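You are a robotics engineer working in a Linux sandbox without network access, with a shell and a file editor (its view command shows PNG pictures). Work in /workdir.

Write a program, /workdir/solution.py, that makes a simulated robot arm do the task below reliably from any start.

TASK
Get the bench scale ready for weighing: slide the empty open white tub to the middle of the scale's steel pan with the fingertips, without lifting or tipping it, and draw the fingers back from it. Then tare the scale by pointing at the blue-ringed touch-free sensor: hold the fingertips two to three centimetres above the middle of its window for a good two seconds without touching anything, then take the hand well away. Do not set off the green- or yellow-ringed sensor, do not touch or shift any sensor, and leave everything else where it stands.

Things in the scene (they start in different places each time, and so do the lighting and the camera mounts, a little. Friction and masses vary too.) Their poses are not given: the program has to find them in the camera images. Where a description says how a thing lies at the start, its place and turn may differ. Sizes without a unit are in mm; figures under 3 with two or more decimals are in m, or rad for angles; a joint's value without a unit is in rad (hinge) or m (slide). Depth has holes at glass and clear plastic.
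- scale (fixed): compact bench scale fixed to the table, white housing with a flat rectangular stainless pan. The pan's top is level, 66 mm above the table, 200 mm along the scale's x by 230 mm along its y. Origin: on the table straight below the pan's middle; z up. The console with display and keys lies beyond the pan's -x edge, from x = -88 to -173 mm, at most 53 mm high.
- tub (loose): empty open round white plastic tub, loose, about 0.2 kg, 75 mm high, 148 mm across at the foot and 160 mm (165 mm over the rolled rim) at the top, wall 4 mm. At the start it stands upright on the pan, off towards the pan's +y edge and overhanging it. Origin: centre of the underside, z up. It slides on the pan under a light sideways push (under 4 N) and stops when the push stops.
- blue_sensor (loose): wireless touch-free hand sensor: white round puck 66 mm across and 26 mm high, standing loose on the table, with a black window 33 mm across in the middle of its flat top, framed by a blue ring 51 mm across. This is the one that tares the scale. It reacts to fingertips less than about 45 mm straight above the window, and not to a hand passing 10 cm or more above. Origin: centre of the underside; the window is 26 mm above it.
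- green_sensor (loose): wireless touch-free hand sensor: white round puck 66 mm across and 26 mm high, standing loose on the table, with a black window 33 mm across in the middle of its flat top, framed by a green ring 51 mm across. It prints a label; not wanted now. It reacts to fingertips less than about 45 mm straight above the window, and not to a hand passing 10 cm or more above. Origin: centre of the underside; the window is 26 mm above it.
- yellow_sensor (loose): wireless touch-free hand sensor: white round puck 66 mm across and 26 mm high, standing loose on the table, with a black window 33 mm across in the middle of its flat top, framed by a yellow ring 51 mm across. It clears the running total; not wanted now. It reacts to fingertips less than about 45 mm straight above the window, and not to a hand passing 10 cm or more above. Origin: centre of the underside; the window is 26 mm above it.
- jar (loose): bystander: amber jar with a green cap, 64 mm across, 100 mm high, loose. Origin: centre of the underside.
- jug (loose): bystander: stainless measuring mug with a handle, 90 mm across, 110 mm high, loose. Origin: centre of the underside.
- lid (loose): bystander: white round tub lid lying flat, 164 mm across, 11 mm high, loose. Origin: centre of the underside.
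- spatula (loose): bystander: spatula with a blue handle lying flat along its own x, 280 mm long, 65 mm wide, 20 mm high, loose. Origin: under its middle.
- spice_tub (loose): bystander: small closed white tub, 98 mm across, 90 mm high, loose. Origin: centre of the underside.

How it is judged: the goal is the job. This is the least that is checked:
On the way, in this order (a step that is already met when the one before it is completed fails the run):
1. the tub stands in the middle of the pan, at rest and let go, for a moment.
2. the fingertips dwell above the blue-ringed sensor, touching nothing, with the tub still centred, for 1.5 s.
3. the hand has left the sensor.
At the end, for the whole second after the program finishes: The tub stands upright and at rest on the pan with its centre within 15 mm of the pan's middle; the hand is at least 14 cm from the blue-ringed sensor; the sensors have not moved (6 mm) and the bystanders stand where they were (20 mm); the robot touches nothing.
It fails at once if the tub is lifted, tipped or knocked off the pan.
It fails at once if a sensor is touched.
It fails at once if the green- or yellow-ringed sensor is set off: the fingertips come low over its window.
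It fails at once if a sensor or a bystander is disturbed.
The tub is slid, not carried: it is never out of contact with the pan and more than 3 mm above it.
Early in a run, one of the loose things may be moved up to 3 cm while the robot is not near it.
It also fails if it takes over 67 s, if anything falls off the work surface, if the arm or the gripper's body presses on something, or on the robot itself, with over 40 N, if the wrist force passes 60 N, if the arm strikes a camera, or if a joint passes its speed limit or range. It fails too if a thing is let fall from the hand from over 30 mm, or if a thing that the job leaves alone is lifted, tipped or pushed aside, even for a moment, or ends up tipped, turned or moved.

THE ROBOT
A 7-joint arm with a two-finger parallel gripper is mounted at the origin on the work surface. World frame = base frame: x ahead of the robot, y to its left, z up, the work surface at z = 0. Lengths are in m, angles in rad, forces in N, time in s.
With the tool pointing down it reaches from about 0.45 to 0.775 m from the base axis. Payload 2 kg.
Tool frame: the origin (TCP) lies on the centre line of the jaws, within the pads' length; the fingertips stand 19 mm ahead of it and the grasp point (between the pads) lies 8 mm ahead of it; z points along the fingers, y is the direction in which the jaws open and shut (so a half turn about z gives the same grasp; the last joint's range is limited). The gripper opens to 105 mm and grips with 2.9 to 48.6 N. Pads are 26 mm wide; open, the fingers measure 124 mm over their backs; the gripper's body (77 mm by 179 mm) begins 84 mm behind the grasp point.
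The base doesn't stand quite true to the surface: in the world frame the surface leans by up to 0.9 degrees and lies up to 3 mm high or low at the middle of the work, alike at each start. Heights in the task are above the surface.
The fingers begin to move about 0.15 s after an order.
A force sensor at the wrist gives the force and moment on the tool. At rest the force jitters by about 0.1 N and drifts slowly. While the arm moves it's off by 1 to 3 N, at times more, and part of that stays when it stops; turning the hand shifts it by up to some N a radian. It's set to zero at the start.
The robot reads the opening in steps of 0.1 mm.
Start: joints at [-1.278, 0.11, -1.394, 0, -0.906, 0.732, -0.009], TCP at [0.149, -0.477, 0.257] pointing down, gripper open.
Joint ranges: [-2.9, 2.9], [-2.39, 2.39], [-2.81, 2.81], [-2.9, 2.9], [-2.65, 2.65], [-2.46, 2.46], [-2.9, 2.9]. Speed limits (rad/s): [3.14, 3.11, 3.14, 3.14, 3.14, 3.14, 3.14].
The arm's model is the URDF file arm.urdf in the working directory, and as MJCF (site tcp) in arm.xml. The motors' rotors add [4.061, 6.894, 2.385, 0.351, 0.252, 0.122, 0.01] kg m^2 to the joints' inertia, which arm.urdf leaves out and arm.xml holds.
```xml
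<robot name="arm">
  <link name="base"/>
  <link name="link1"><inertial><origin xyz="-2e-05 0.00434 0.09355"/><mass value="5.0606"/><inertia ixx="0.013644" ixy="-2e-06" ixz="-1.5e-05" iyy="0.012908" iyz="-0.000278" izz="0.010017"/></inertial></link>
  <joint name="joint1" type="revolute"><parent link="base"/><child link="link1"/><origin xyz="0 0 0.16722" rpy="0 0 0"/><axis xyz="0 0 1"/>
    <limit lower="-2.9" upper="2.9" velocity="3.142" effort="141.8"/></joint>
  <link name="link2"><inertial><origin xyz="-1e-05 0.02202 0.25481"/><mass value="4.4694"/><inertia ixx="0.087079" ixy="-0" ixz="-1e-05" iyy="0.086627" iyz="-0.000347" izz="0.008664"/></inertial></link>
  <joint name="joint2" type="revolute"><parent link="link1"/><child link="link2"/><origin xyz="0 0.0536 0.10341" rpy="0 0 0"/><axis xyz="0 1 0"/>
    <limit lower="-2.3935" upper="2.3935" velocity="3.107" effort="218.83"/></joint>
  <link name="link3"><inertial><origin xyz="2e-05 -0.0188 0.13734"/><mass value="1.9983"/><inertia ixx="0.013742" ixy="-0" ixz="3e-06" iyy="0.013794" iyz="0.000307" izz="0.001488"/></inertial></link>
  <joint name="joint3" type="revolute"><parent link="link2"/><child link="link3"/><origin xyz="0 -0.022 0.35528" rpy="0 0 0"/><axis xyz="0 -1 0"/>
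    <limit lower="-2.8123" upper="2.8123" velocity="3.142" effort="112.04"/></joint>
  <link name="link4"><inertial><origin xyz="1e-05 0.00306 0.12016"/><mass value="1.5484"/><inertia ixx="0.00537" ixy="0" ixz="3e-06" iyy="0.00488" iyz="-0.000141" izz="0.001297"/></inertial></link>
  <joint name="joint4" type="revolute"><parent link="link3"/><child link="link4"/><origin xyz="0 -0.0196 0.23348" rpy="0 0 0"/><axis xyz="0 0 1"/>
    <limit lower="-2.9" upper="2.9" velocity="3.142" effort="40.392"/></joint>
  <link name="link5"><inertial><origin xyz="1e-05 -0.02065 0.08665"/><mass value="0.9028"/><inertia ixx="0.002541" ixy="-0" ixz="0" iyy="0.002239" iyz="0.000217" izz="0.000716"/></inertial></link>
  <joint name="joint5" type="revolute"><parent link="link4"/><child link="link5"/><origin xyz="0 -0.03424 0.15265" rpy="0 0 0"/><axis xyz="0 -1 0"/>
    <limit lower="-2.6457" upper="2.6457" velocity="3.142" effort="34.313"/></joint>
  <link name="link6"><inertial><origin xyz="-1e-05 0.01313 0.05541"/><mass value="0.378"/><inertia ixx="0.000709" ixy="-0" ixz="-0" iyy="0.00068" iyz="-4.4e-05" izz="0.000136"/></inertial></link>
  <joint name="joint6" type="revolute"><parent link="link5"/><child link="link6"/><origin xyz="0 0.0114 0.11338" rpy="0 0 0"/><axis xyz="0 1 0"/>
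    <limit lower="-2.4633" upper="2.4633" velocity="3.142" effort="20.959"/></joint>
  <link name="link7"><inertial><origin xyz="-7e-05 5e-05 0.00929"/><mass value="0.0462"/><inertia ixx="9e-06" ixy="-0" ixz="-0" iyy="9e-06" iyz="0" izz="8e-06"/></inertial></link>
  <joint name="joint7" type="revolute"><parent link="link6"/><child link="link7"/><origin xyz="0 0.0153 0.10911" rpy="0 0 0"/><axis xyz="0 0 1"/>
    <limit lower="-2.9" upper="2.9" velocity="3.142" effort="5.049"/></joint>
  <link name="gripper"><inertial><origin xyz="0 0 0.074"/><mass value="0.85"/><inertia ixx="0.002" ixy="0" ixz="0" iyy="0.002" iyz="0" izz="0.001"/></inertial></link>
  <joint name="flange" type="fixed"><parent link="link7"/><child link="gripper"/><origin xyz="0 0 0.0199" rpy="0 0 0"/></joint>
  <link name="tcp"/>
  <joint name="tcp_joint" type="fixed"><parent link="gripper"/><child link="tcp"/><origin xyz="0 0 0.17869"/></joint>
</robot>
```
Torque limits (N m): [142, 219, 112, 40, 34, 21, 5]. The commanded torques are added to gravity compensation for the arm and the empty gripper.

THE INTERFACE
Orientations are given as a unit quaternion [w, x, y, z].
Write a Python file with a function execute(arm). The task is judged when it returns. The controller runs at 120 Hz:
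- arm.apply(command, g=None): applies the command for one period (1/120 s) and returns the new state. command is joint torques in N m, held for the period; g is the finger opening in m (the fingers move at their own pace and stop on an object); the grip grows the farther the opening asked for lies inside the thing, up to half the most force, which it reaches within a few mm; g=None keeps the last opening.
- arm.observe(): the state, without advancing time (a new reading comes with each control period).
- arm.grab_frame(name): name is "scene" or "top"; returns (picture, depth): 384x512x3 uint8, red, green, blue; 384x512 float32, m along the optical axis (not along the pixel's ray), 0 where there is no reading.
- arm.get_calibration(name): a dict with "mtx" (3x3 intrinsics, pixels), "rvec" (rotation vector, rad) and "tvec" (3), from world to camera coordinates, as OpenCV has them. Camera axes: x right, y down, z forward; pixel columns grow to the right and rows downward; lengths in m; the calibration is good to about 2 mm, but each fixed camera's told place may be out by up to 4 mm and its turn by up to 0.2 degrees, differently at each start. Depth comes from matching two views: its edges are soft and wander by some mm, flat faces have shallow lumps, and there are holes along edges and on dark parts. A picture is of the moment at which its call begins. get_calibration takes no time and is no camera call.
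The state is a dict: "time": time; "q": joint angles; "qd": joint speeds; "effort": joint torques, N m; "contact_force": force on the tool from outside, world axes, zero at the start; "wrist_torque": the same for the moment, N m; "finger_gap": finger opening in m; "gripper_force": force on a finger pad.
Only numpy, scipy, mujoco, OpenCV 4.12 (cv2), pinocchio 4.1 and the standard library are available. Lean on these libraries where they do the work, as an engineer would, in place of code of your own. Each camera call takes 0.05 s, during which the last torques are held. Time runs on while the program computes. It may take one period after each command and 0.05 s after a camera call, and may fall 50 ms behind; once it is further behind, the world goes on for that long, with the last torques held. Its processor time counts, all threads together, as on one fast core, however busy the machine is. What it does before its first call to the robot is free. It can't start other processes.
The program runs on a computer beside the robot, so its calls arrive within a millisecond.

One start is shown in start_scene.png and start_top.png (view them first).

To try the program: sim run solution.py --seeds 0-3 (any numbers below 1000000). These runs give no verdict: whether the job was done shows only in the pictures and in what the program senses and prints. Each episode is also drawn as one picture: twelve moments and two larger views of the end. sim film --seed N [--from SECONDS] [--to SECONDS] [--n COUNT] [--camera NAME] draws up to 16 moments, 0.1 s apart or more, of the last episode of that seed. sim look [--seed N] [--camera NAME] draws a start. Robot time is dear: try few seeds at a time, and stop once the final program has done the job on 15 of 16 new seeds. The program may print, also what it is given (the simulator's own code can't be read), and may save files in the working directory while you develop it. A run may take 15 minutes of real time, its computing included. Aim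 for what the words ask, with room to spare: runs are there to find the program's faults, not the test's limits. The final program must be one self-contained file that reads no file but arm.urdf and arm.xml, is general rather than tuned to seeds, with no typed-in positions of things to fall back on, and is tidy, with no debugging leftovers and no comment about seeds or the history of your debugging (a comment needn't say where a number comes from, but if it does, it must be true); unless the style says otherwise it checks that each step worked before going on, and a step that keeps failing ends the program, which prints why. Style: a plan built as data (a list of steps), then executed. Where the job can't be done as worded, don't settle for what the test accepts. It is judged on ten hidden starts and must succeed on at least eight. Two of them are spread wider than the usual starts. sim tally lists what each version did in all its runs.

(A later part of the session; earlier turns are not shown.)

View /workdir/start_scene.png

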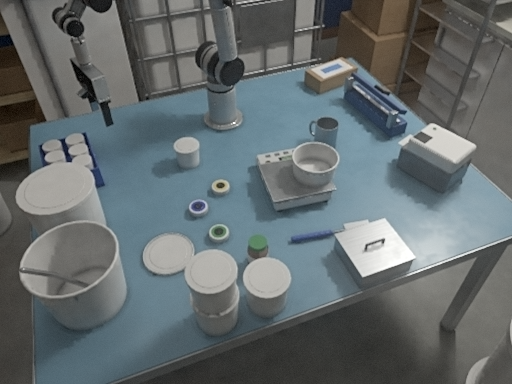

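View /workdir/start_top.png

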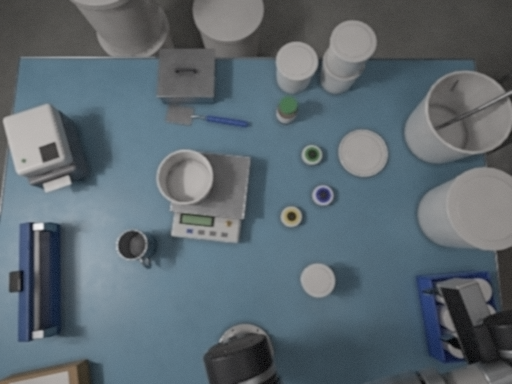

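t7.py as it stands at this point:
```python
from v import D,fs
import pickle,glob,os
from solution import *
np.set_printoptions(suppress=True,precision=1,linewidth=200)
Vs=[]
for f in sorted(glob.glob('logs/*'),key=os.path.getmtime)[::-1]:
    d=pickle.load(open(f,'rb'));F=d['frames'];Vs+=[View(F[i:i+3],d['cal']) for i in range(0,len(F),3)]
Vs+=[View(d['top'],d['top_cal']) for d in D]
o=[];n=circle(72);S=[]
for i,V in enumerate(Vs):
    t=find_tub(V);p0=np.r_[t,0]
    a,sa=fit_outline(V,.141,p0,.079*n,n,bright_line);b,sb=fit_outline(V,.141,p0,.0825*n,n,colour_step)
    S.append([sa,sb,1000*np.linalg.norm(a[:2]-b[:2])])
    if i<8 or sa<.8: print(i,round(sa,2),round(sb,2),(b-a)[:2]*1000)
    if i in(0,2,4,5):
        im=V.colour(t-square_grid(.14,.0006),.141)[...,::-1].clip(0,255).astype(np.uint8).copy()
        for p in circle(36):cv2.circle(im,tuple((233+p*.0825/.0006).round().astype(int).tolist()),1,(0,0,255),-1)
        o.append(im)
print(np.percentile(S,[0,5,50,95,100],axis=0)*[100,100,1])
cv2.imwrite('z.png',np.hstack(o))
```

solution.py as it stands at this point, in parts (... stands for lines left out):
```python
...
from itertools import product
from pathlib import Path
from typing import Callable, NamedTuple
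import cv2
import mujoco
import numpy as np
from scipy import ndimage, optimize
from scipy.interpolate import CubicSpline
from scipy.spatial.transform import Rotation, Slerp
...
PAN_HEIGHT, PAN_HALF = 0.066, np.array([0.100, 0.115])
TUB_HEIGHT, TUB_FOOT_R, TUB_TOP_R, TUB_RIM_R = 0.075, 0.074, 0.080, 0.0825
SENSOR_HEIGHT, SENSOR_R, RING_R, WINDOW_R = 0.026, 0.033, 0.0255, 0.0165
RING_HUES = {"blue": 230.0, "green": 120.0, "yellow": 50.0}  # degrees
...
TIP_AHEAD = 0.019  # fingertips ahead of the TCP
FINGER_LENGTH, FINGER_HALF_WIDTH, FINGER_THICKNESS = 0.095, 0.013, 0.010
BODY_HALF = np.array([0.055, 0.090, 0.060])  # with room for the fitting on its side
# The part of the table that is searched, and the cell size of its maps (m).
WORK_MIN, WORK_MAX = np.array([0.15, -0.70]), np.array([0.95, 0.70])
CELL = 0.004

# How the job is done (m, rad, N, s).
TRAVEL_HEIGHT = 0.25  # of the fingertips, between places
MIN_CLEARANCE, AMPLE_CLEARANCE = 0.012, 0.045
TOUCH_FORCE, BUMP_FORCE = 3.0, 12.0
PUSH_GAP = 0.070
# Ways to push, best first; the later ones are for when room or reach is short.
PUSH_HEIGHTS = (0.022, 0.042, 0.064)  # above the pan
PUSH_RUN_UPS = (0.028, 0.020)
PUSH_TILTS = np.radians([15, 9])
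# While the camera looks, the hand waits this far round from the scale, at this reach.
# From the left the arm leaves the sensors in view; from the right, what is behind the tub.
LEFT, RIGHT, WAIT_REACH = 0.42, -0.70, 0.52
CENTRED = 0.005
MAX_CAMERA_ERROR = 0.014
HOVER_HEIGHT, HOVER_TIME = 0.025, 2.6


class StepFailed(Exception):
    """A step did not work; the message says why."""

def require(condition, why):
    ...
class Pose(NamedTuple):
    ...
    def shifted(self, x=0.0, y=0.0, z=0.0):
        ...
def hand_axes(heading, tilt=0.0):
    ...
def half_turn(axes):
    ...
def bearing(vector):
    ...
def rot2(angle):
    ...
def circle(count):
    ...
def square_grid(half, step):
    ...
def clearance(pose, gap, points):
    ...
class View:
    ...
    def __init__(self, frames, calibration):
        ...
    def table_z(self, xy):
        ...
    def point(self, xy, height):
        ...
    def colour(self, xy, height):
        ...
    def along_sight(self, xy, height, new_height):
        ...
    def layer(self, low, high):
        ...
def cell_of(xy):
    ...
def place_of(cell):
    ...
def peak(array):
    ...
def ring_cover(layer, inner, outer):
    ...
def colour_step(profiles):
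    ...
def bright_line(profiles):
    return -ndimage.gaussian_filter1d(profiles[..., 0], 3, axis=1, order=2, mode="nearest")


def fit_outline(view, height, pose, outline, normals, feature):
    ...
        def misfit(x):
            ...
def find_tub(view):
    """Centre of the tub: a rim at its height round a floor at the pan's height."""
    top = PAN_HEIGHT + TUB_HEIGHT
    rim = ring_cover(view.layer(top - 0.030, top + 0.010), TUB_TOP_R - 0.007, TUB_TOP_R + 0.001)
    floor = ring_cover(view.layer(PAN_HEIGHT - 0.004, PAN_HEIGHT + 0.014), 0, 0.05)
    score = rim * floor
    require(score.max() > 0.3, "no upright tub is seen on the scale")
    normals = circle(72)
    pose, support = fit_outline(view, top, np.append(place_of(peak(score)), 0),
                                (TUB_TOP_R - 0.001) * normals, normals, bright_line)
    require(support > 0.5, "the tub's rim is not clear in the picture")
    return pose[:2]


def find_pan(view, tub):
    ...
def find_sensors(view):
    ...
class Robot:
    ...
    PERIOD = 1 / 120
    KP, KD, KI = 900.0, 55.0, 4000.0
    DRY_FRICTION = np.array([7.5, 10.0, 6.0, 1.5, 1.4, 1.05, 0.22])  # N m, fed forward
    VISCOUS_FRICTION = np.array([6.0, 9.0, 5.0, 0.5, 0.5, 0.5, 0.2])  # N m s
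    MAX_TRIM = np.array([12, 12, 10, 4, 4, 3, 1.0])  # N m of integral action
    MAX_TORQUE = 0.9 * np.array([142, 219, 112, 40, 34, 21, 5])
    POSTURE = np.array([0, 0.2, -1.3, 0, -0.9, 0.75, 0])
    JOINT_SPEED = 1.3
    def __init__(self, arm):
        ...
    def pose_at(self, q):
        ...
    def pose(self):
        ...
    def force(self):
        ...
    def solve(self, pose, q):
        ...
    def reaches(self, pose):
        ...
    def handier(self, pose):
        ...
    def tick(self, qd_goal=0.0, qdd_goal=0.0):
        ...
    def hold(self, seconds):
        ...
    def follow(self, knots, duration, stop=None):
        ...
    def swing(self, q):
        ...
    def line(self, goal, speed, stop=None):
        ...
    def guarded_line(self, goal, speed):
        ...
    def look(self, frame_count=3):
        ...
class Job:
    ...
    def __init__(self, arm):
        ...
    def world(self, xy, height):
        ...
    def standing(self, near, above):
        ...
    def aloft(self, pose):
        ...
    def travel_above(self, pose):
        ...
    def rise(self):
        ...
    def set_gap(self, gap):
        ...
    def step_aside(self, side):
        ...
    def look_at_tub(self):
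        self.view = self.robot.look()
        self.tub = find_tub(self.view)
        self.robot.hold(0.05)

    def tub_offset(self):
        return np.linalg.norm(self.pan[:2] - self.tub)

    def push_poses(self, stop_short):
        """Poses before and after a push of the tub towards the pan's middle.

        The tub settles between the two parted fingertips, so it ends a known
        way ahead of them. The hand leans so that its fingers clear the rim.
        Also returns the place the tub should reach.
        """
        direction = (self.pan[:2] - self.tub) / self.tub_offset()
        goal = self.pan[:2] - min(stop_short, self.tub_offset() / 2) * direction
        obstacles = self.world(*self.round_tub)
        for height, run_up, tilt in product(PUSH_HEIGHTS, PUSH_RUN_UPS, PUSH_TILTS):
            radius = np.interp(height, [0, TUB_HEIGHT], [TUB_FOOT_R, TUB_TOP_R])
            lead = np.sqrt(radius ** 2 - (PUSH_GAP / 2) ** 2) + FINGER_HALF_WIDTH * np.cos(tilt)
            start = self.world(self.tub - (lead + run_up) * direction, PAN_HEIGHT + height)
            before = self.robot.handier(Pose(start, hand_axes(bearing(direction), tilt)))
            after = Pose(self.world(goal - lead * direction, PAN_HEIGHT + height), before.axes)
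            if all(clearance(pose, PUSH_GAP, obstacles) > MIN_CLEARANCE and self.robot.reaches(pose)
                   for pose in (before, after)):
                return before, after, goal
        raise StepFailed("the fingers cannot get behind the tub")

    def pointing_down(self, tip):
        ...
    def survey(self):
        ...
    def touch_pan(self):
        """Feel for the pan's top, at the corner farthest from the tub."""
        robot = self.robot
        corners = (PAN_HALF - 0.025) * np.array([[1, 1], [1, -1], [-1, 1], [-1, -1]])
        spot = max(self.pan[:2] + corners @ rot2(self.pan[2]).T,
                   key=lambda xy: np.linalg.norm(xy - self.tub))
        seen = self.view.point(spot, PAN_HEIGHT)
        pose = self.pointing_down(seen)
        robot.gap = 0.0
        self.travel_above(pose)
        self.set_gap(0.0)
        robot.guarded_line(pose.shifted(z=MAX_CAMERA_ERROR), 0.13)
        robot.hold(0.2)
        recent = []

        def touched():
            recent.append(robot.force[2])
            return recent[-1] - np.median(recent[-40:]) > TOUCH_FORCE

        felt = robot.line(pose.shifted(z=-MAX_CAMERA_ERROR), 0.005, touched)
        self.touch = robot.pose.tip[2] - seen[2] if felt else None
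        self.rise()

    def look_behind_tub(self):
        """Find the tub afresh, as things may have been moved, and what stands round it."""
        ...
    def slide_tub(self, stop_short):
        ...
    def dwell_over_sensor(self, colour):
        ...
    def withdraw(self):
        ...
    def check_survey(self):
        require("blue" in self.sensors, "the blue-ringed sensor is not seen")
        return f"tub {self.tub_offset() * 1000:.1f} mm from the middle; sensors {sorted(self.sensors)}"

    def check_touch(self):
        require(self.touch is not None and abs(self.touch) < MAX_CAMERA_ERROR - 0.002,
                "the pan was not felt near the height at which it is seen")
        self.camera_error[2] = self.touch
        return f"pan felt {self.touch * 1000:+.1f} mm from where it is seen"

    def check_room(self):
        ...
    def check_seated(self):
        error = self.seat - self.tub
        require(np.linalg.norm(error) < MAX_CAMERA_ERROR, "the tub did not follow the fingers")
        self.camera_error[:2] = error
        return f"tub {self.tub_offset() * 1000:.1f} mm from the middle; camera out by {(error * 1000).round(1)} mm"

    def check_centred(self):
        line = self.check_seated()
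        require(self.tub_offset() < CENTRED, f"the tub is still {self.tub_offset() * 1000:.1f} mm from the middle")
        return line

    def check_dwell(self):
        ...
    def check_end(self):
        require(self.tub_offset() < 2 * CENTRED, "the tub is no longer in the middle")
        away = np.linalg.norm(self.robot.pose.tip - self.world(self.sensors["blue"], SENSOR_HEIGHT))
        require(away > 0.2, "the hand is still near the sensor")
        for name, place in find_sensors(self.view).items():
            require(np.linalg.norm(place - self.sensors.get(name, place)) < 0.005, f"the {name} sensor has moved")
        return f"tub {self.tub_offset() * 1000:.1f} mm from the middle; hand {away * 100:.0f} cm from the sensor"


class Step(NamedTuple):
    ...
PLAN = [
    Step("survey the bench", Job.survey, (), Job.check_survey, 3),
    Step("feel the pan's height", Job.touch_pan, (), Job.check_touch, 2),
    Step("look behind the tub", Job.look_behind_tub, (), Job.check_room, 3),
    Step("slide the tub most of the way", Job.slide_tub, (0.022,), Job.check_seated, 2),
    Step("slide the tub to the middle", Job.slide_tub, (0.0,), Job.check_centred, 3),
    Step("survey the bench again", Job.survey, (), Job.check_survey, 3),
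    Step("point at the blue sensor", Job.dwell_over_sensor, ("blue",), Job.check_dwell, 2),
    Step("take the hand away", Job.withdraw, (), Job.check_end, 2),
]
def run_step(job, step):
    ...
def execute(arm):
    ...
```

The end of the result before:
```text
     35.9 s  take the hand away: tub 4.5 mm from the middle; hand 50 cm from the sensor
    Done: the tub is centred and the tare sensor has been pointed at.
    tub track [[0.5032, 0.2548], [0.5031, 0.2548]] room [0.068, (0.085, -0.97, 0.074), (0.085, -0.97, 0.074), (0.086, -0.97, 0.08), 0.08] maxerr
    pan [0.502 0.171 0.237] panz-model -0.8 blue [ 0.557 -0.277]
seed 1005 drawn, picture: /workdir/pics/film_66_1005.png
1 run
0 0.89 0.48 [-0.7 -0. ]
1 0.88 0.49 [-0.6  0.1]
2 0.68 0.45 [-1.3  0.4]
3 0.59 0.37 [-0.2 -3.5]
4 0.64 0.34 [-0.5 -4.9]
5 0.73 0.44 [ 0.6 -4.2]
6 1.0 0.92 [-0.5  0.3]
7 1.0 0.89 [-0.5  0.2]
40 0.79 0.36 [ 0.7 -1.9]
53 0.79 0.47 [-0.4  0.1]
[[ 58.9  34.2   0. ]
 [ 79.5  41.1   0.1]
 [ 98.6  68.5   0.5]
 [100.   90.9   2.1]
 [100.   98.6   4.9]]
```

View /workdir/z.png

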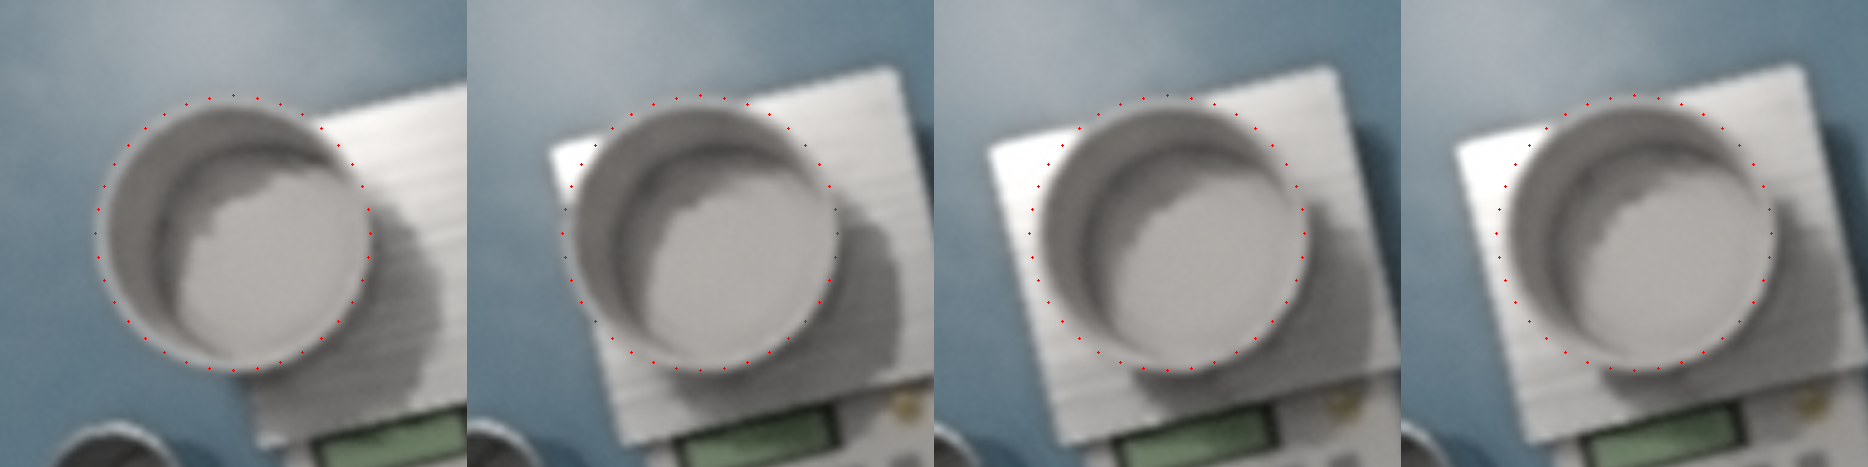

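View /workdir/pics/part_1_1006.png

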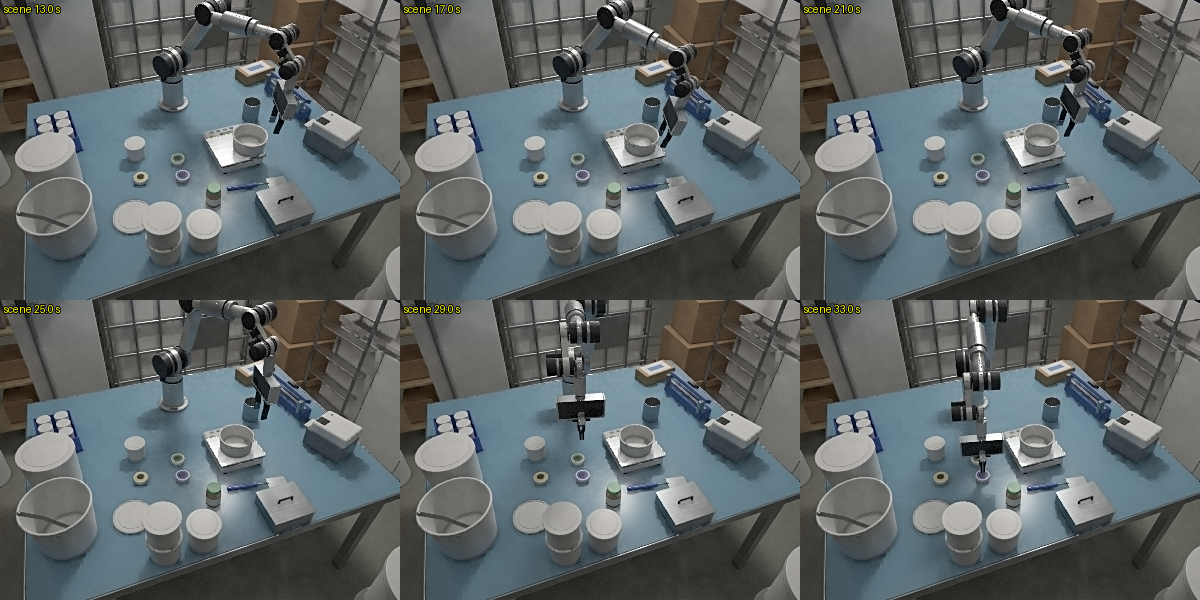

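```bash
cd /workdir; python3 - <<'E'
s=open('solution.py').read()
def rep(a,b,n=1):
    global s
    assert s.count(a)==n,a
    s=s.replace(a,b)
rep('''    return -ndimage.gaussian_filter1d(profiles[..., 0], 3, axis=1, order=2, mode="nearest")
''','''    """Crest in the red channel, capped at the line's own level so that glare cannot outdo it."""
    red = profiles[..., 0]
    red = np.minimum(red, np.median(red[:, red.shape[1] // 2]))
    return -ndimage.gaussian_filter1d(red, 3, axis=1, order=2, mode="nearest")
''')
rep('require(support > 0.5, "the tub','require(support > 0.4, "the tub')
rep("MAX_CAMERA_ERROR = 0.014","MAX_CAMERA_ERROR = 0.016")
rep("TOUCH_FORCE, BUMP_FORCE = 3.0, 12.0","TOUCH_FORCE, BUMP_FORCE = 3.0, 12.0\nTOUCH_RANGE = 0.020  # the pan is felt for this far above and below where it is seen")
rep("z=MAX_CAMERA_ERROR","z=TOUCH_RANGE");rep("z=-MAX_CAMERA_ERROR","z=-TOUCH_RANGE")
rep("< MAX_CAMERA_ERROR - 0.002,","< MAX_CAMERA_ERROR,")
rep('''        return f"tub {self.tub_offset() * 1000:.1f} mm from the middle; sensors''','''        return f"{self.tub_report()}; sensors''')
rep('''f"tub {self.tub_offset() * 1000:.1f} mm from the middle; camera''','''f"{self.tub_report()}; camera''')
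rep('''f"tub {self.tub_offset() * 1000:.1f} mm from the middle; hand''','''f"{self.tub_report()}; hand''')
rep('''f"the tub is still {self.tub_offset() * 1000:.1f} mm from the middle")''','''self.tub_report())''')
rep('''    def push_poses(''','''    def tub_report(self):
        return f"tub {self.tub_offset() * 1000:.1f} mm from the middle"

    def push_poses(''')
rep('''            require(np.linalg.norm(place - self.sensors.get(name, place)) < 0.005, f"the {name} sensor has moved")''','''            shift = np.linalg.norm(place - self.sensors.get(name, place))
            require(shift < 0.005, f"the {name} sensor has moved")''')
open('solution.py','w').write(s)
E
python3 t7.py
```

View /workdir/z.png

```text
0 0.96 0.48 [1.  0.3]
1 0.96 0.48 [1.  0.4]
2 0.95 0.45 [-0.1  0.7]
3 0.9 0.38 [ 1.  -2.4]
4 0.92 0.4 [ 0.9 -2.3]
5 0.92 0.36 [ 0.4 -0.1]
6 0.97 0.88 [-0.8  0.4]
7 0.97 0.89 [-0.7  0.4]
8 0.71 0.82 [-2.7  0.6]
9 0.75 0.81 [-1.8  1.3]
13 0.68 0.74 [-0.6 -0.9]
20 0.79 0.48 [-1.2 -0.1]
40 0.62 0.33 [-1.  -4.7]
41 0.62 0.4 [ 1.2 -0.5]
42 0.59 0.49 [-2.9 -4.1]
43 0.75 0.64 [0.3 0.2]
44 0.78 0.66 [0.1 0.3]
61 0.74 0.77 [-1.5 -1.2]
76 0.78 0.86 [-0.4  1.3]
89 0.78 0.84 [-0.2 -0.3]
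[[ 58.9  32.9   0.3]
 [ 73.   40.6   0.4]
 [ 92.5  67.8   1.1]
 [ 99.1  90.4   2.5]
 [100.   98.6   5. ]]
```

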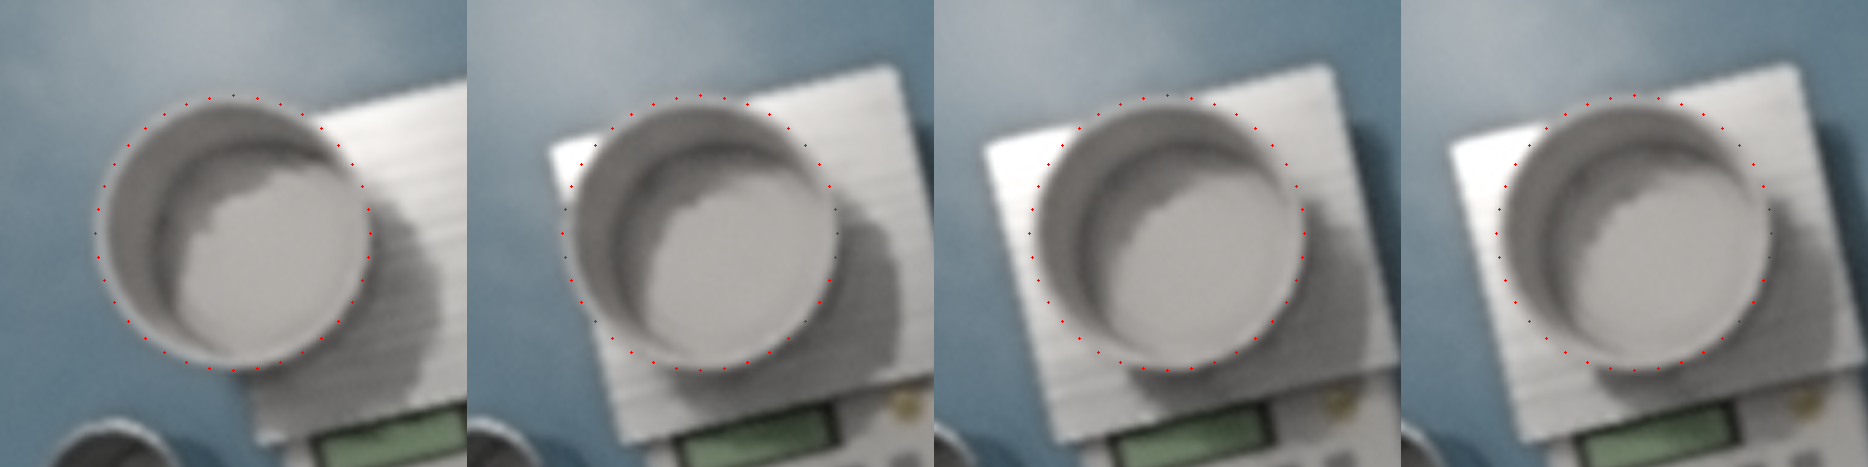

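```bash
cd /workdir; cat > t8.py <<'E'
exec(open('t7.py').read().split('o=[]')[0])
import solution
fo=solution.fit_outline;sup=[]
def f(*a):
    r=fo(*a);sup.append(r[1]);return r
solution.fit_outline=f
for k in(1,1.05,1.1,1.15,1.25,9):
    def bl(p):
        red=p[...,0];red=np.minimum(red,k*np.median(red[:,16]));return -ndimage.gaussian_filter1d(red,3,axis=1,order=2,mode='nearest')
    solution.bright_line=bl;sup.clear();T=np.array([find_tub(V) for V in Vs])*1000
    print(k,np.percentile(sup,[0,5,20,50])*100,'glare',np.array(sup[:6])*100,T[3:6].ravel())
E
python3 t8.py
```

```text
1 [58.9 72.1 83.  93.2] glare [94.5 94.5 94.5 90.4 93.2 87.7] [500.1 172.3 500.1 172.5 499.7 171.9]
1.05 [68.5 79.5 92.6 98.6] glare [97.3 97.3 97.3 94.5 91.8 93.2] [500.6 172.8 500.7 172.9 500.3 172.7]
1.1 [72.6 83.6 93.2 98.6] glare [98.6 97.3 90.4 84.9 83.6 83.6] [500.6 172.9 500.8 172.9 500.6 172.9]
1.15 [76.7 84.5 92.6 98.6] glare [95.9 94.5 90.4 78.1 79.5 84.9] [500.7 173.3 500.6 173.3 500.4 173.3]
1.25 [68.5 82.1 91.8 98.6] glare [94.5 93.2 84.9 68.5 71.2 74. ] [500.4 173.8 500.3 173.9 500.1 173.9]
9 [57.5 79.  90.4 98.6] glare [89.  87.7 71.2 60.3 57.5 75.3] [500.5 174.9 501.4 175.  500.2 175.3]
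```

```bash
cd /workdir; sed -i 's/red = np.minimum(red, np.median/red = np.minimum(red, 1.1 * np.median/; s/capped at the line.s own level so that glare cannot outdo it/capped near the line'"'"'s own level so that glare cannot outdo it/' solution.py; sim run solution.py --seeds 2000-2007 | grep -v -e drawn -e 'printed'
```

```text
seed 2000: ran (38.55 s)
  peaks (forces smoothed over 0.04 s; joint_speed as a share of its limit): {'wrist_N': 6.0, 'joint_speed': 0.41}
      0.7 s  survey the bench: tub 59.1 mm from the middle; sensors ['blue', 'green', 'yellow']
      9.6 s  feel the pan's height: pan felt -1.4 mm from where it is seen
     11.0 s  look behind the tub: there is room to push 22 mm above the pan
     19.4 s  slide the tub most of the way: tub 23.2 mm from the middle; camera out by [ 0.7 -0.5] mm
     26.7 s  slide the tub to the middle: tub 1.8 mm from the middle; camera out by [ 0.1 -1.6] mm
     27.3 s  survey the bench again: tub 2.4 mm from the middle; sensors ['blue', 'green', 'yellow']
     35.2 s  point at the blue sensor: held 2.6 s within 0.5 mm
     37.0 s  take the hand away: tub 3.6 mm from the middle; hand 47 cm from the sensor
    Done: the tub is centred and the tare sensor has been pointed at.
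seed 2001: ran (39.72 s)
  peaks (forces smoothed over 0.04 s; joint_speed as a share of its limit): {'wrist_N': 3.51, 'joint_speed': 0.42}
      0.7 s  survey the bench: tub 60.0 mm from the middle; sensors ['blue', 'green', 'yellow']
      9.6 s  feel the pan's height: pan felt -1.9 mm from where it is seen
     11.1 s  look behind the tub: there is room to push 22 mm above the pan
     19.6 s  slide the tub most of the way: tub 25.8 mm from the middle; camera out by [-0.6 -4. ] mm
     27.0 s  slide the tub to the middle: tub 1.0 mm from the middle; camera out by [-1.5 -2.9] mm
     27.6 s  survey the bench again: tub 1.6 mm from the middle; sensors ['blue', 'green', 'yellow']
     36.0 s  point at the blue sensor: held 2.6 s within 0.5 mm
     38.1 s  take the hand away: tub 1.5 mm from the middle; hand 52 cm from the sensor
    Done: the tub is centred and the tare sensor has been pointed at.
seed 2002: ran (38.56 s)
  peaks (forces smoothed over 0.04 s; joint_speed as a share of its limit): {'wrist_N': 4.38, 'joint_speed': 0.41}
      0.7 s  survey the bench: tub 55.9 mm from the middle; sensors ['blue', 'green', 'yellow']
      9.6 s  feel the pan's height: pan felt -0.1 mm from where it is seen
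     11.0 s  look behind the tub: there is room to push 22 mm above the pan
     19.2 s  slide the tub most of the way: tub 27.0 mm from the middle; camera out by [-1.7 -4.1] mm
     26.6 s  slide the tub to the middle: tub 1.0 mm from the middle; camera out by [-1.1 -4.2] mm
     27.3 s  survey the bench again: tub 0.9 mm from the middle; sensors ['blue', 'green', 'yellow']
     35.2 s  point at the blue sensor: held 2.6 s within 0.5 mm
     37.0 s  take the hand away: tub 0.7 mm from the middle; hand 42 cm from the sensor
    Done: the tub is centred and the tare sensor has been pointed at.
seed 2003: ran (39.3 s)
  peaks (forces smoothed over 0.04 s; joint_speed as a share of its limit): {'wrist_N': 3.49, 'joint_speed': 0.42}
      0.7 s  survey the bench: tub 77.4 mm from the middle; sensors ['blue', 'green', 'yellow']
      9.6 s  feel the pan's height: pan felt -3.0 mm from where it is seen
     11.0 s  look behind the tub: there is room to push 22 mm above the pan
     20.0 s  slide the tub most of the way: tub 24.0 mm from the middle; camera out by [ 2.4 -1.3] mm
     27.4 s  slide the tub to the middle: tub 2.7 mm from the middle; camera out by [ 1.3 -3.7] mm
     28.0 s  survey the bench again: tub 3.0 mm from the middle; sensors ['blue', 'green', 'yellow']
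     36.1 s  point at the blue sensor: held 2.6 s within 0.4 mm
     37.7 s  take the hand away: tub 3.0 mm from the middle; hand 44 cm from the sensor
    Done: the tub is centred and the tare sensor has been pointed at.
seed 2004: ran (39.99 s)
  peaks (forces smoothed over 0.04 s; joint_speed as a share of its limit): {'wrist_N': 4.34, 'joint_speed': 0.42}
      0.7 s  survey the bench: tub 51.4 mm from the middle; sensors ['blue', 'green', 'yellow']
     10.3 s  feel the pan's height: pan felt -8.8 mm from where it is seen
     11.8 s  look behind the tub: there is room to push 22 mm above the pan
     19.9 s  slide the tub most of the way: tub 22.9 mm from the middle; camera out by [3.9 0.8] mm
     27.2 s  slide the tub to the middle: tub 2.4 mm from the middle; camera out by [ 3.3 -1.5] mm
     27.9 s  survey the bench again: tub 2.8 mm from the middle; sensors ['blue', 'green', 'yellow']
     36.3 s  point at the blue sensor: held 2.6 s within 0.3 mm
     38.4 s  take the hand away: tub 3.0 mm from the middle; hand 51 cm from the sensor
    Done: the tub is centred and the tare sensor has been pointed at.
seed 2005: ran (38.82 s)
  peaks (forces smoothed over 0.04 s; joint_speed as a share of its limit): {'wrist_N': 3.55, 'joint_speed': 0.42}
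      0.7 s  survey the bench: tub 75.3 mm from the middle; sensors ['blue', 'green', 'yellow']
      8.7 s  feel the pan's height: pan felt +6.4 mm from where it is seen
     10.2 s  look behind the tub: there is room to push 22 mm above the pan
     19.1 s  slide the tub most of the way: tub 22.2 mm from the middle; camera out by [-2.1 -2.3] mm
     26.4 s  slide the tub to the middle: tub 2.7 mm from the middle; camera out by [-0.4 -2.5] mm
     27.0 s  survey the bench again: tub 2.5 mm from the middle; sensors ['blue', 'green', 'yellow']
     35.1 s  point at the blue sensor: held 2.6 s within 0.4 mm
     37.2 s  take the hand away: tub 2.4 mm from the middle; hand 60 cm from the sensor
    Done: the tub is centred and the tare sensor has been pointed at.
seed 2006: ran (40.39 s)
  peaks (forces smoothed over 0.04 s; joint_speed as a share of its limit): {'wrist_N': 3.02, 'joint_speed': 0.42}
      0.7 s  survey the bench: tub 81.6 mm from the middle; sensors ['blue', 'green', 'yellow']
      9.4 s  feel the pan's height: pan felt -0.2 mm from where it is seen
     10.8 s  look behind the tub: there is room to push 22 mm above the pan
     19.9 s  slide the tub most of the way: tub 23.7 mm from the middle; camera out by [-4.6 -2.3] mm
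     27.3 s  slide the tub to the middle: tub 1.8 mm from the middle; camera out by [-6.1 -2.7] mm
     27.9 s  survey the bench again: tub 1.9 mm from the middle; sensors ['blue', 'green', 'yellow']
     36.9 s  point at the blue sensor: held 2.6 s within 0.4 mm
     38.8 s  take the hand away: tub 1.8 mm from the middle; hand 48 cm from the sensor
    Done: the tub is centred and the tare sensor has been pointed at.
seed 2007: ran (39.58 s)
  peaks (forces smoothed over 0.04 s; joint_speed as a share of its limit): {'wrist_N': 4.14, 'joint_speed': 0.42}
      0.7 s  survey the bench: tub 68.1 mm from the middle; sensors ['blue', 'green', 'yellow']
      9.5 s  feel the pan's height: pan felt -0.9 mm from where it is seen
     11.0 s  look behind the tub: there is room to push 22 mm above the pan
     19.7 s  slide the tub most of the way: tub 25.1 mm from the middle; camera out by [-0.4 -3. ] mm
     27.0 s  slide the tub to the middle: tub 0.5 mm from the middle; camera out by [-0.7 -3.3] mm
     27.7 s  survey the bench again: tub 2.0 mm from the middle; sensors ['blue', 'green', 'yellow']
     36.2 s  point at the blue sensor: held 2.6 s within 0.3 mm
     38.0 s  take the hand away: tub 1.9 mm from the middle; hand 41 cm from the sensor
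    Done: the tub is centred and the tare sensor has been pointed at.
8 run
```

```bash
cd /workdir; sim run solution.py --seeds 2008-2015 | grep -E 'seed .*ran|peaks|fail|Stop|Done|away|feel|point|most'; sim tally | tail -15
python3 - <<'E'
import cv2,glob,numpy as np
fs=sorted(glob.glob('pics/film_*_20[01]?.png'),key=lambda f:f[-8:])
print(len(fs))
o=[]
for f in fs:
    im=cv2.imread(f)
    a=cv2.resize(im[35:215,40:250],(315,270));b=cv2.resize(im[675+70:675+430,640:1100],(315,270))
    b=cv2.resize(im[675+70:675+430,680:1100],(315,270))
    o.append(np.hstack([a,b]))
o+=[o[0]*0]*2
cv2.imwrite('z.png',np.vstack([np.hstack(o[i:i+3]) for i in range(0,18,3)]))
o=[cv2.imread(f)[675+90:675+350,100:520] for f in fs]
cv2.imwrite('z2.png',np.vstack([np.hstack(o[i:i+4]) for i in range(0,16,4)]))
E
```

View /workdir/z.png

View /workdir/z2.png

```text
seed 2008: ran (39.54 s)
  peaks (forces smoothed over 0.04 s; joint_speed as a share of its limit): {'wrist_N': 2.84, 'joint_speed': 0.41}
      8.7 s  feel the pan's height: pan felt +6.2 mm from where it is seen
     19.1 s  slide the tub most of the way: tub 23.2 mm from the middle; camera out by [ 1.3 -0.6] mm
     35.9 s  point at the blue sensor: held 2.6 s within 0.4 mm
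     37.9 s  take the hand away: tub 0.6 mm from the middle; hand 51 cm from the sensor
    Done: the tub is centred and the tare sensor has been pointed at.
seed 2009: ran (40.39 s)
  peaks (forces smoothed over 0.04 s; joint_speed as a share of its limit): {'wrist_N': 3.76, 'joint_speed': 0.42}
      9.4 s  feel the pan's height: pan felt -0.2 mm from where it is seen
     19.6 s  slide the tub most of the way: tub 29.3 mm from the middle; camera out by [ 3.  -6.5] mm
     36.7 s  point at the blue sensor: held 2.6 s within 0.4 mm
     38.8 s  take the hand away: tub 1.3 mm from the middle; hand 50 cm from the sensor
    Done: the tub is centred and the tare sensor has been pointed at.
seed 2010: ran (39.53 s)
  peaks (forces smoothed over 0.04 s; joint_speed as a share of its limit): {'wrist_N': 4.04, 'joint_speed': 0.42}
      9.9 s  feel the pan's height: pan felt -4.4 mm from where it is seen
     19.9 s  slide the tub most of the way: tub 25.7 mm from the middle; camera out by [ 5.7 -4.1] mm
     35.7 s  point at the blue sensor: held 2.6 s within 0.5 mm
     37.9 s  take the hand away: tub 1.5 mm from the middle; hand 65 cm from the sensor
    Done: the tub is centred and the tare sensor has been pointed at.
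seed 2011: ran (38.79 s)
  peaks (forces smoothed over 0.04 s; joint_speed as a share of its limit): {'wrist_N': 3.08, 'joint_speed': 0.41}
      9.0 s  feel the pan's height: pan felt +2.8 mm from where it is seen
     19.2 s  slide the tub most of the way: tub 22.5 mm from the middle; camera out by [-0.3  0.3] mm
     35.0 s  point at the blue sensor: held 2.6 s within 0.4 mm
     37.2 s  take the hand away: tub 1.1 mm from the middle; hand 67 cm from the sensor
    Done: the tub is centred and the tare sensor has been pointed at.
seed 2012: ran (39.28 s)
  peaks (forces smoothed over 0.04 s; joint_speed as a share of its limit): {'wrist_N': 6.11, 'joint_speed': 0.42}
      9.6 s  feel the pan's height: pan felt -2.7 mm from where it is seen
     20.0 s  slide the tub most of the way: tub 20.1 mm from the middle; camera out by [3. 2.] mm
     35.5 s  point at the blue sensor: held 2.6 s within 0.4 mm
     37.7 s  take the hand away: tub 2.6 mm from the middle; hand 58 cm from the sensor
    Done: the tub is centred and the tare sensor has been pointed at.
seed 2013: ran (38.27 s)
  peaks (forces smoothed over 0.04 s; joint_speed as a share of its limit): {'wrist_N': 3.13, 'joint_speed': 0.42}
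      8.6 s  feel the pan's height: pan felt +6.0 mm from where it is seen
     18.7 s  slide the tub most of the way: tub 22.9 mm from the middle; camera out by [ 1.3 -0.2] mm
     34.8 s  point at the blue sensor: held 2.6 s within 0.4 mm
     36.7 s  take the hand away: tub 1.2 mm from the middle; hand 48 cm from the sensor
    Done: the tub is centred and the tare sensor has been pointed at.
seed 2014: ran (39.23 s)
  peaks (forces smoothed over 0.04 s; joint_speed as a share of its limit): {'wrist_N': 3.97, 'joint_speed': 0.42}
      9.3 s  feel the pan's height: pan felt +1.0 mm from where it is seen
     19.8 s  slide the tub most of the way: tub 20.9 mm from the middle; camera out by [2.3 1.5] mm
     35.5 s  point at the blue sensor: held 2.6 s within 0.5 mm
     37.6 s  take the hand away: tub 3.0 mm from the middle; hand 66 cm from the sensor
    Done: the tub is centred and the tare sensor has been pointed at.
seed 2015: ran (38.51 s)
  peaks (forces smoothed over 0.04 s; joint_speed as a share of its limit): {'wrist_N': 2.83, 'joint_speed': 0.42}
      9.4 s  feel the pan's height: pan felt +0.3 mm from where it is seen
     19.2 s  slide the tub most of the way: tub 20.3 mm from the middle; camera out by [-0.4  2.4] mm
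     34.7 s  point at the blue sensor: held 2.6 s within 0.4 mm
     36.9 s  take the hand away: tub 3.3 mm from the middle; hand 65 cm from the sensor
    Done: the tub is centred and the tare sensor has been pointed at.
version 1, grab.py: 8 runs, on seeds 0-7; peak wrist force 0 N, highest fall 0 mm, largest shift of a thing to be left alone 0 mm
version 2, dev.py: 1 runs, on seeds 0; peak wrist force 8 N, highest fall 0 mm, largest shift of a thing to be left alone 0 mm
version 3, dev.py: 1 runs, on seeds 0; peak wrist force 4 N, highest fall 0 mm, largest shift of a thing to be left alone 0 mm
version 4, dev.py: 5 runs, on seeds 1-5; peak wrist force 6 N, highest fall 0 mm, largest shift of a thing to be left alone 0 mm
version 5, grab.py: 40 runs, on seeds 100-139; peak wrist force 0 N, highest fall 0 mm, largest shift of a thing to be left alone 0 mm
version 6, dev.py: 2 runs, on seeds 1,4; peak wrist force 5 N, highest fall 0 mm, largest shift of a thing to be left alone 0 mm
version 7, solution.py: 8 runs, on seeds 1000-1007; peak wrist force 6 N, highest fall 0 mm, largest shift of a thing to be left alone 0 mm
version 8, dev.py: 1 runs, on seeds 1005; peak wrist force 6 N, highest fall 0 mm, largest shift of a thing to be left alone 0 mm
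version 9, solution.py as it stands: 16 runs, on seeds 2000-2015; peak wrist force 6 N, highest fall 0 mm, largest shift of a thing to be left alone 0 mm
16
```

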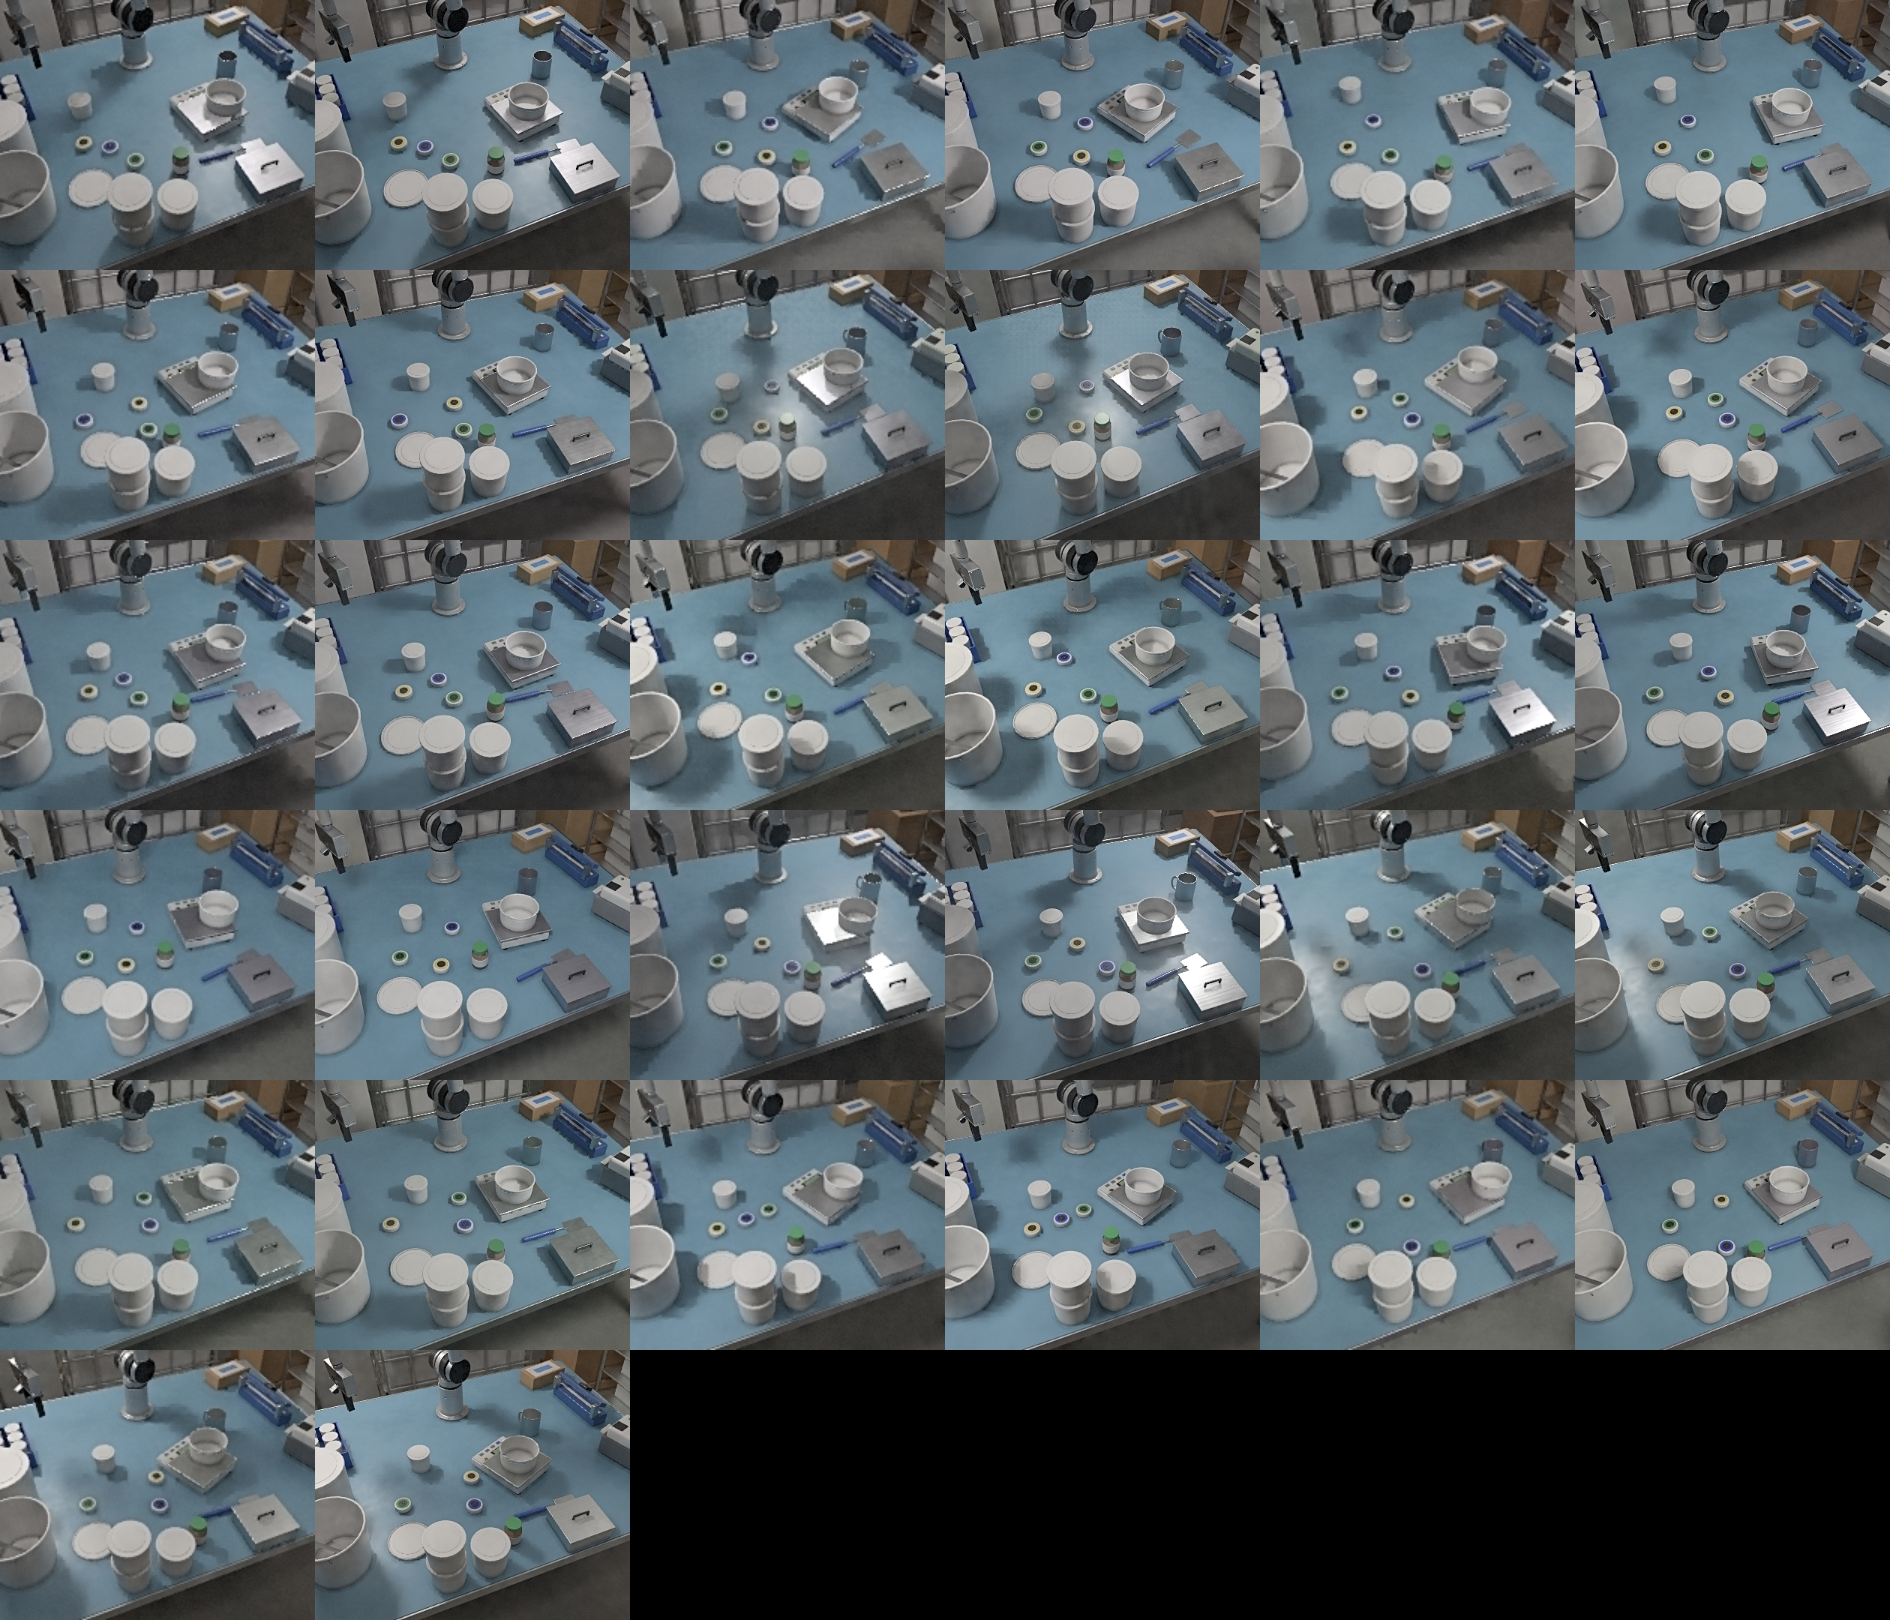

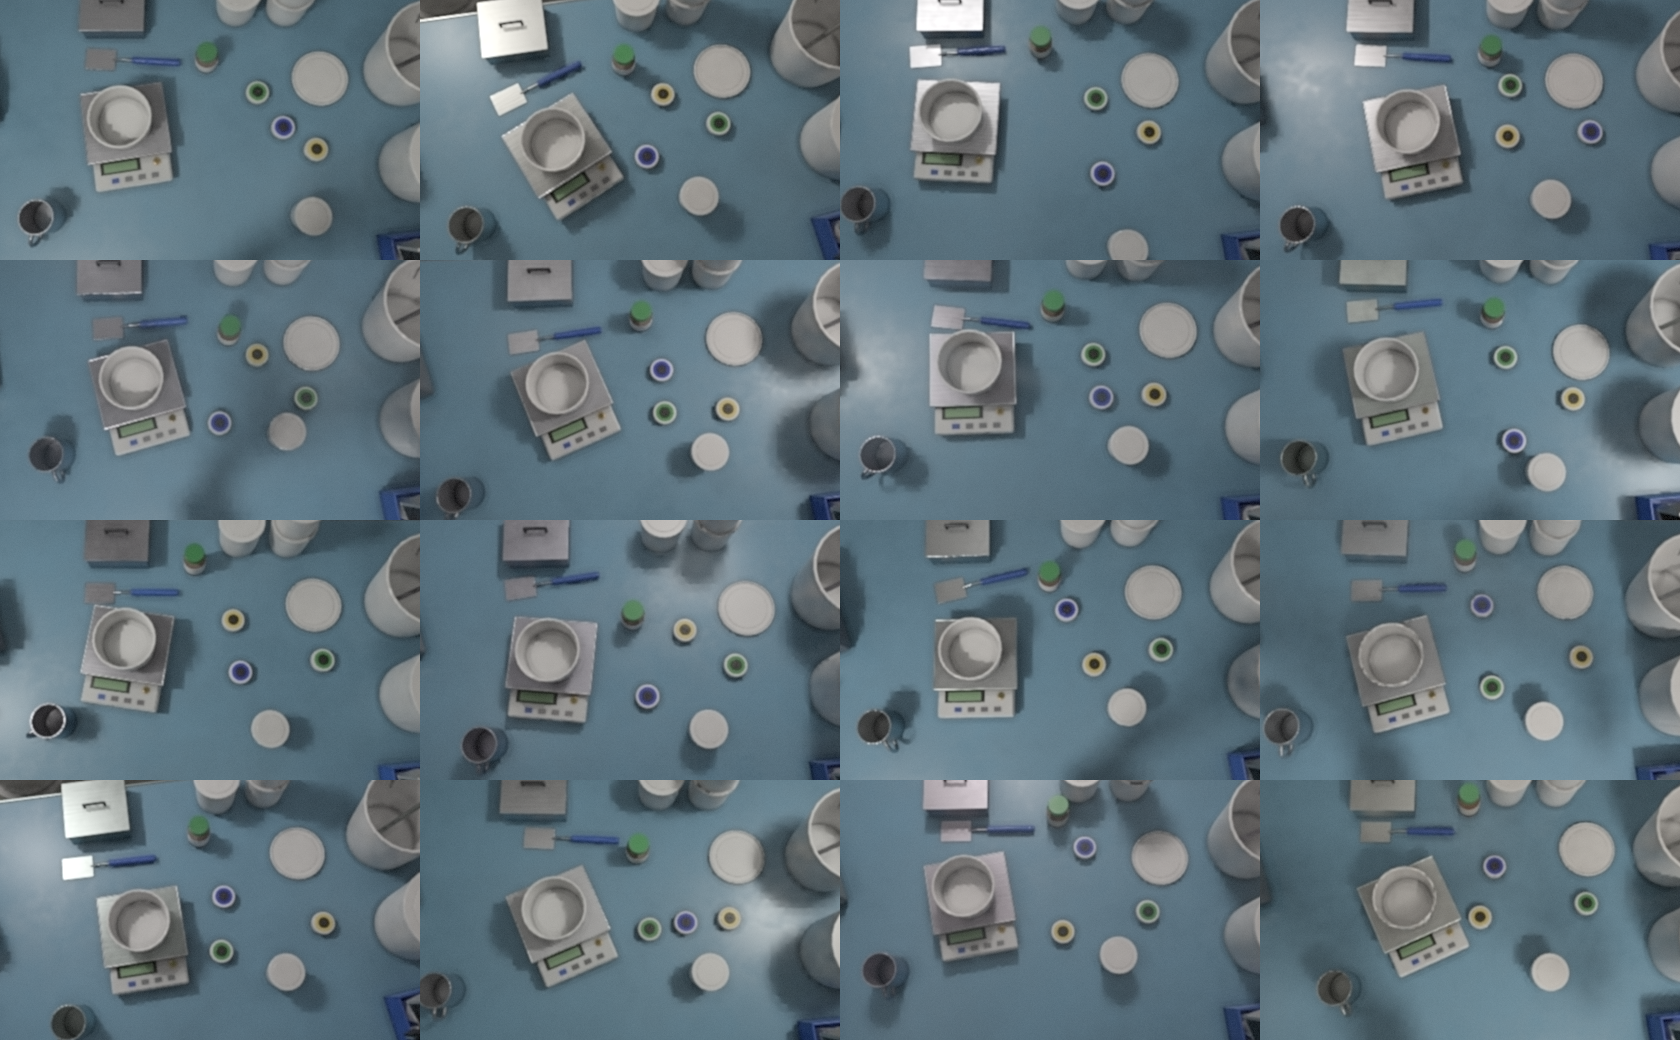

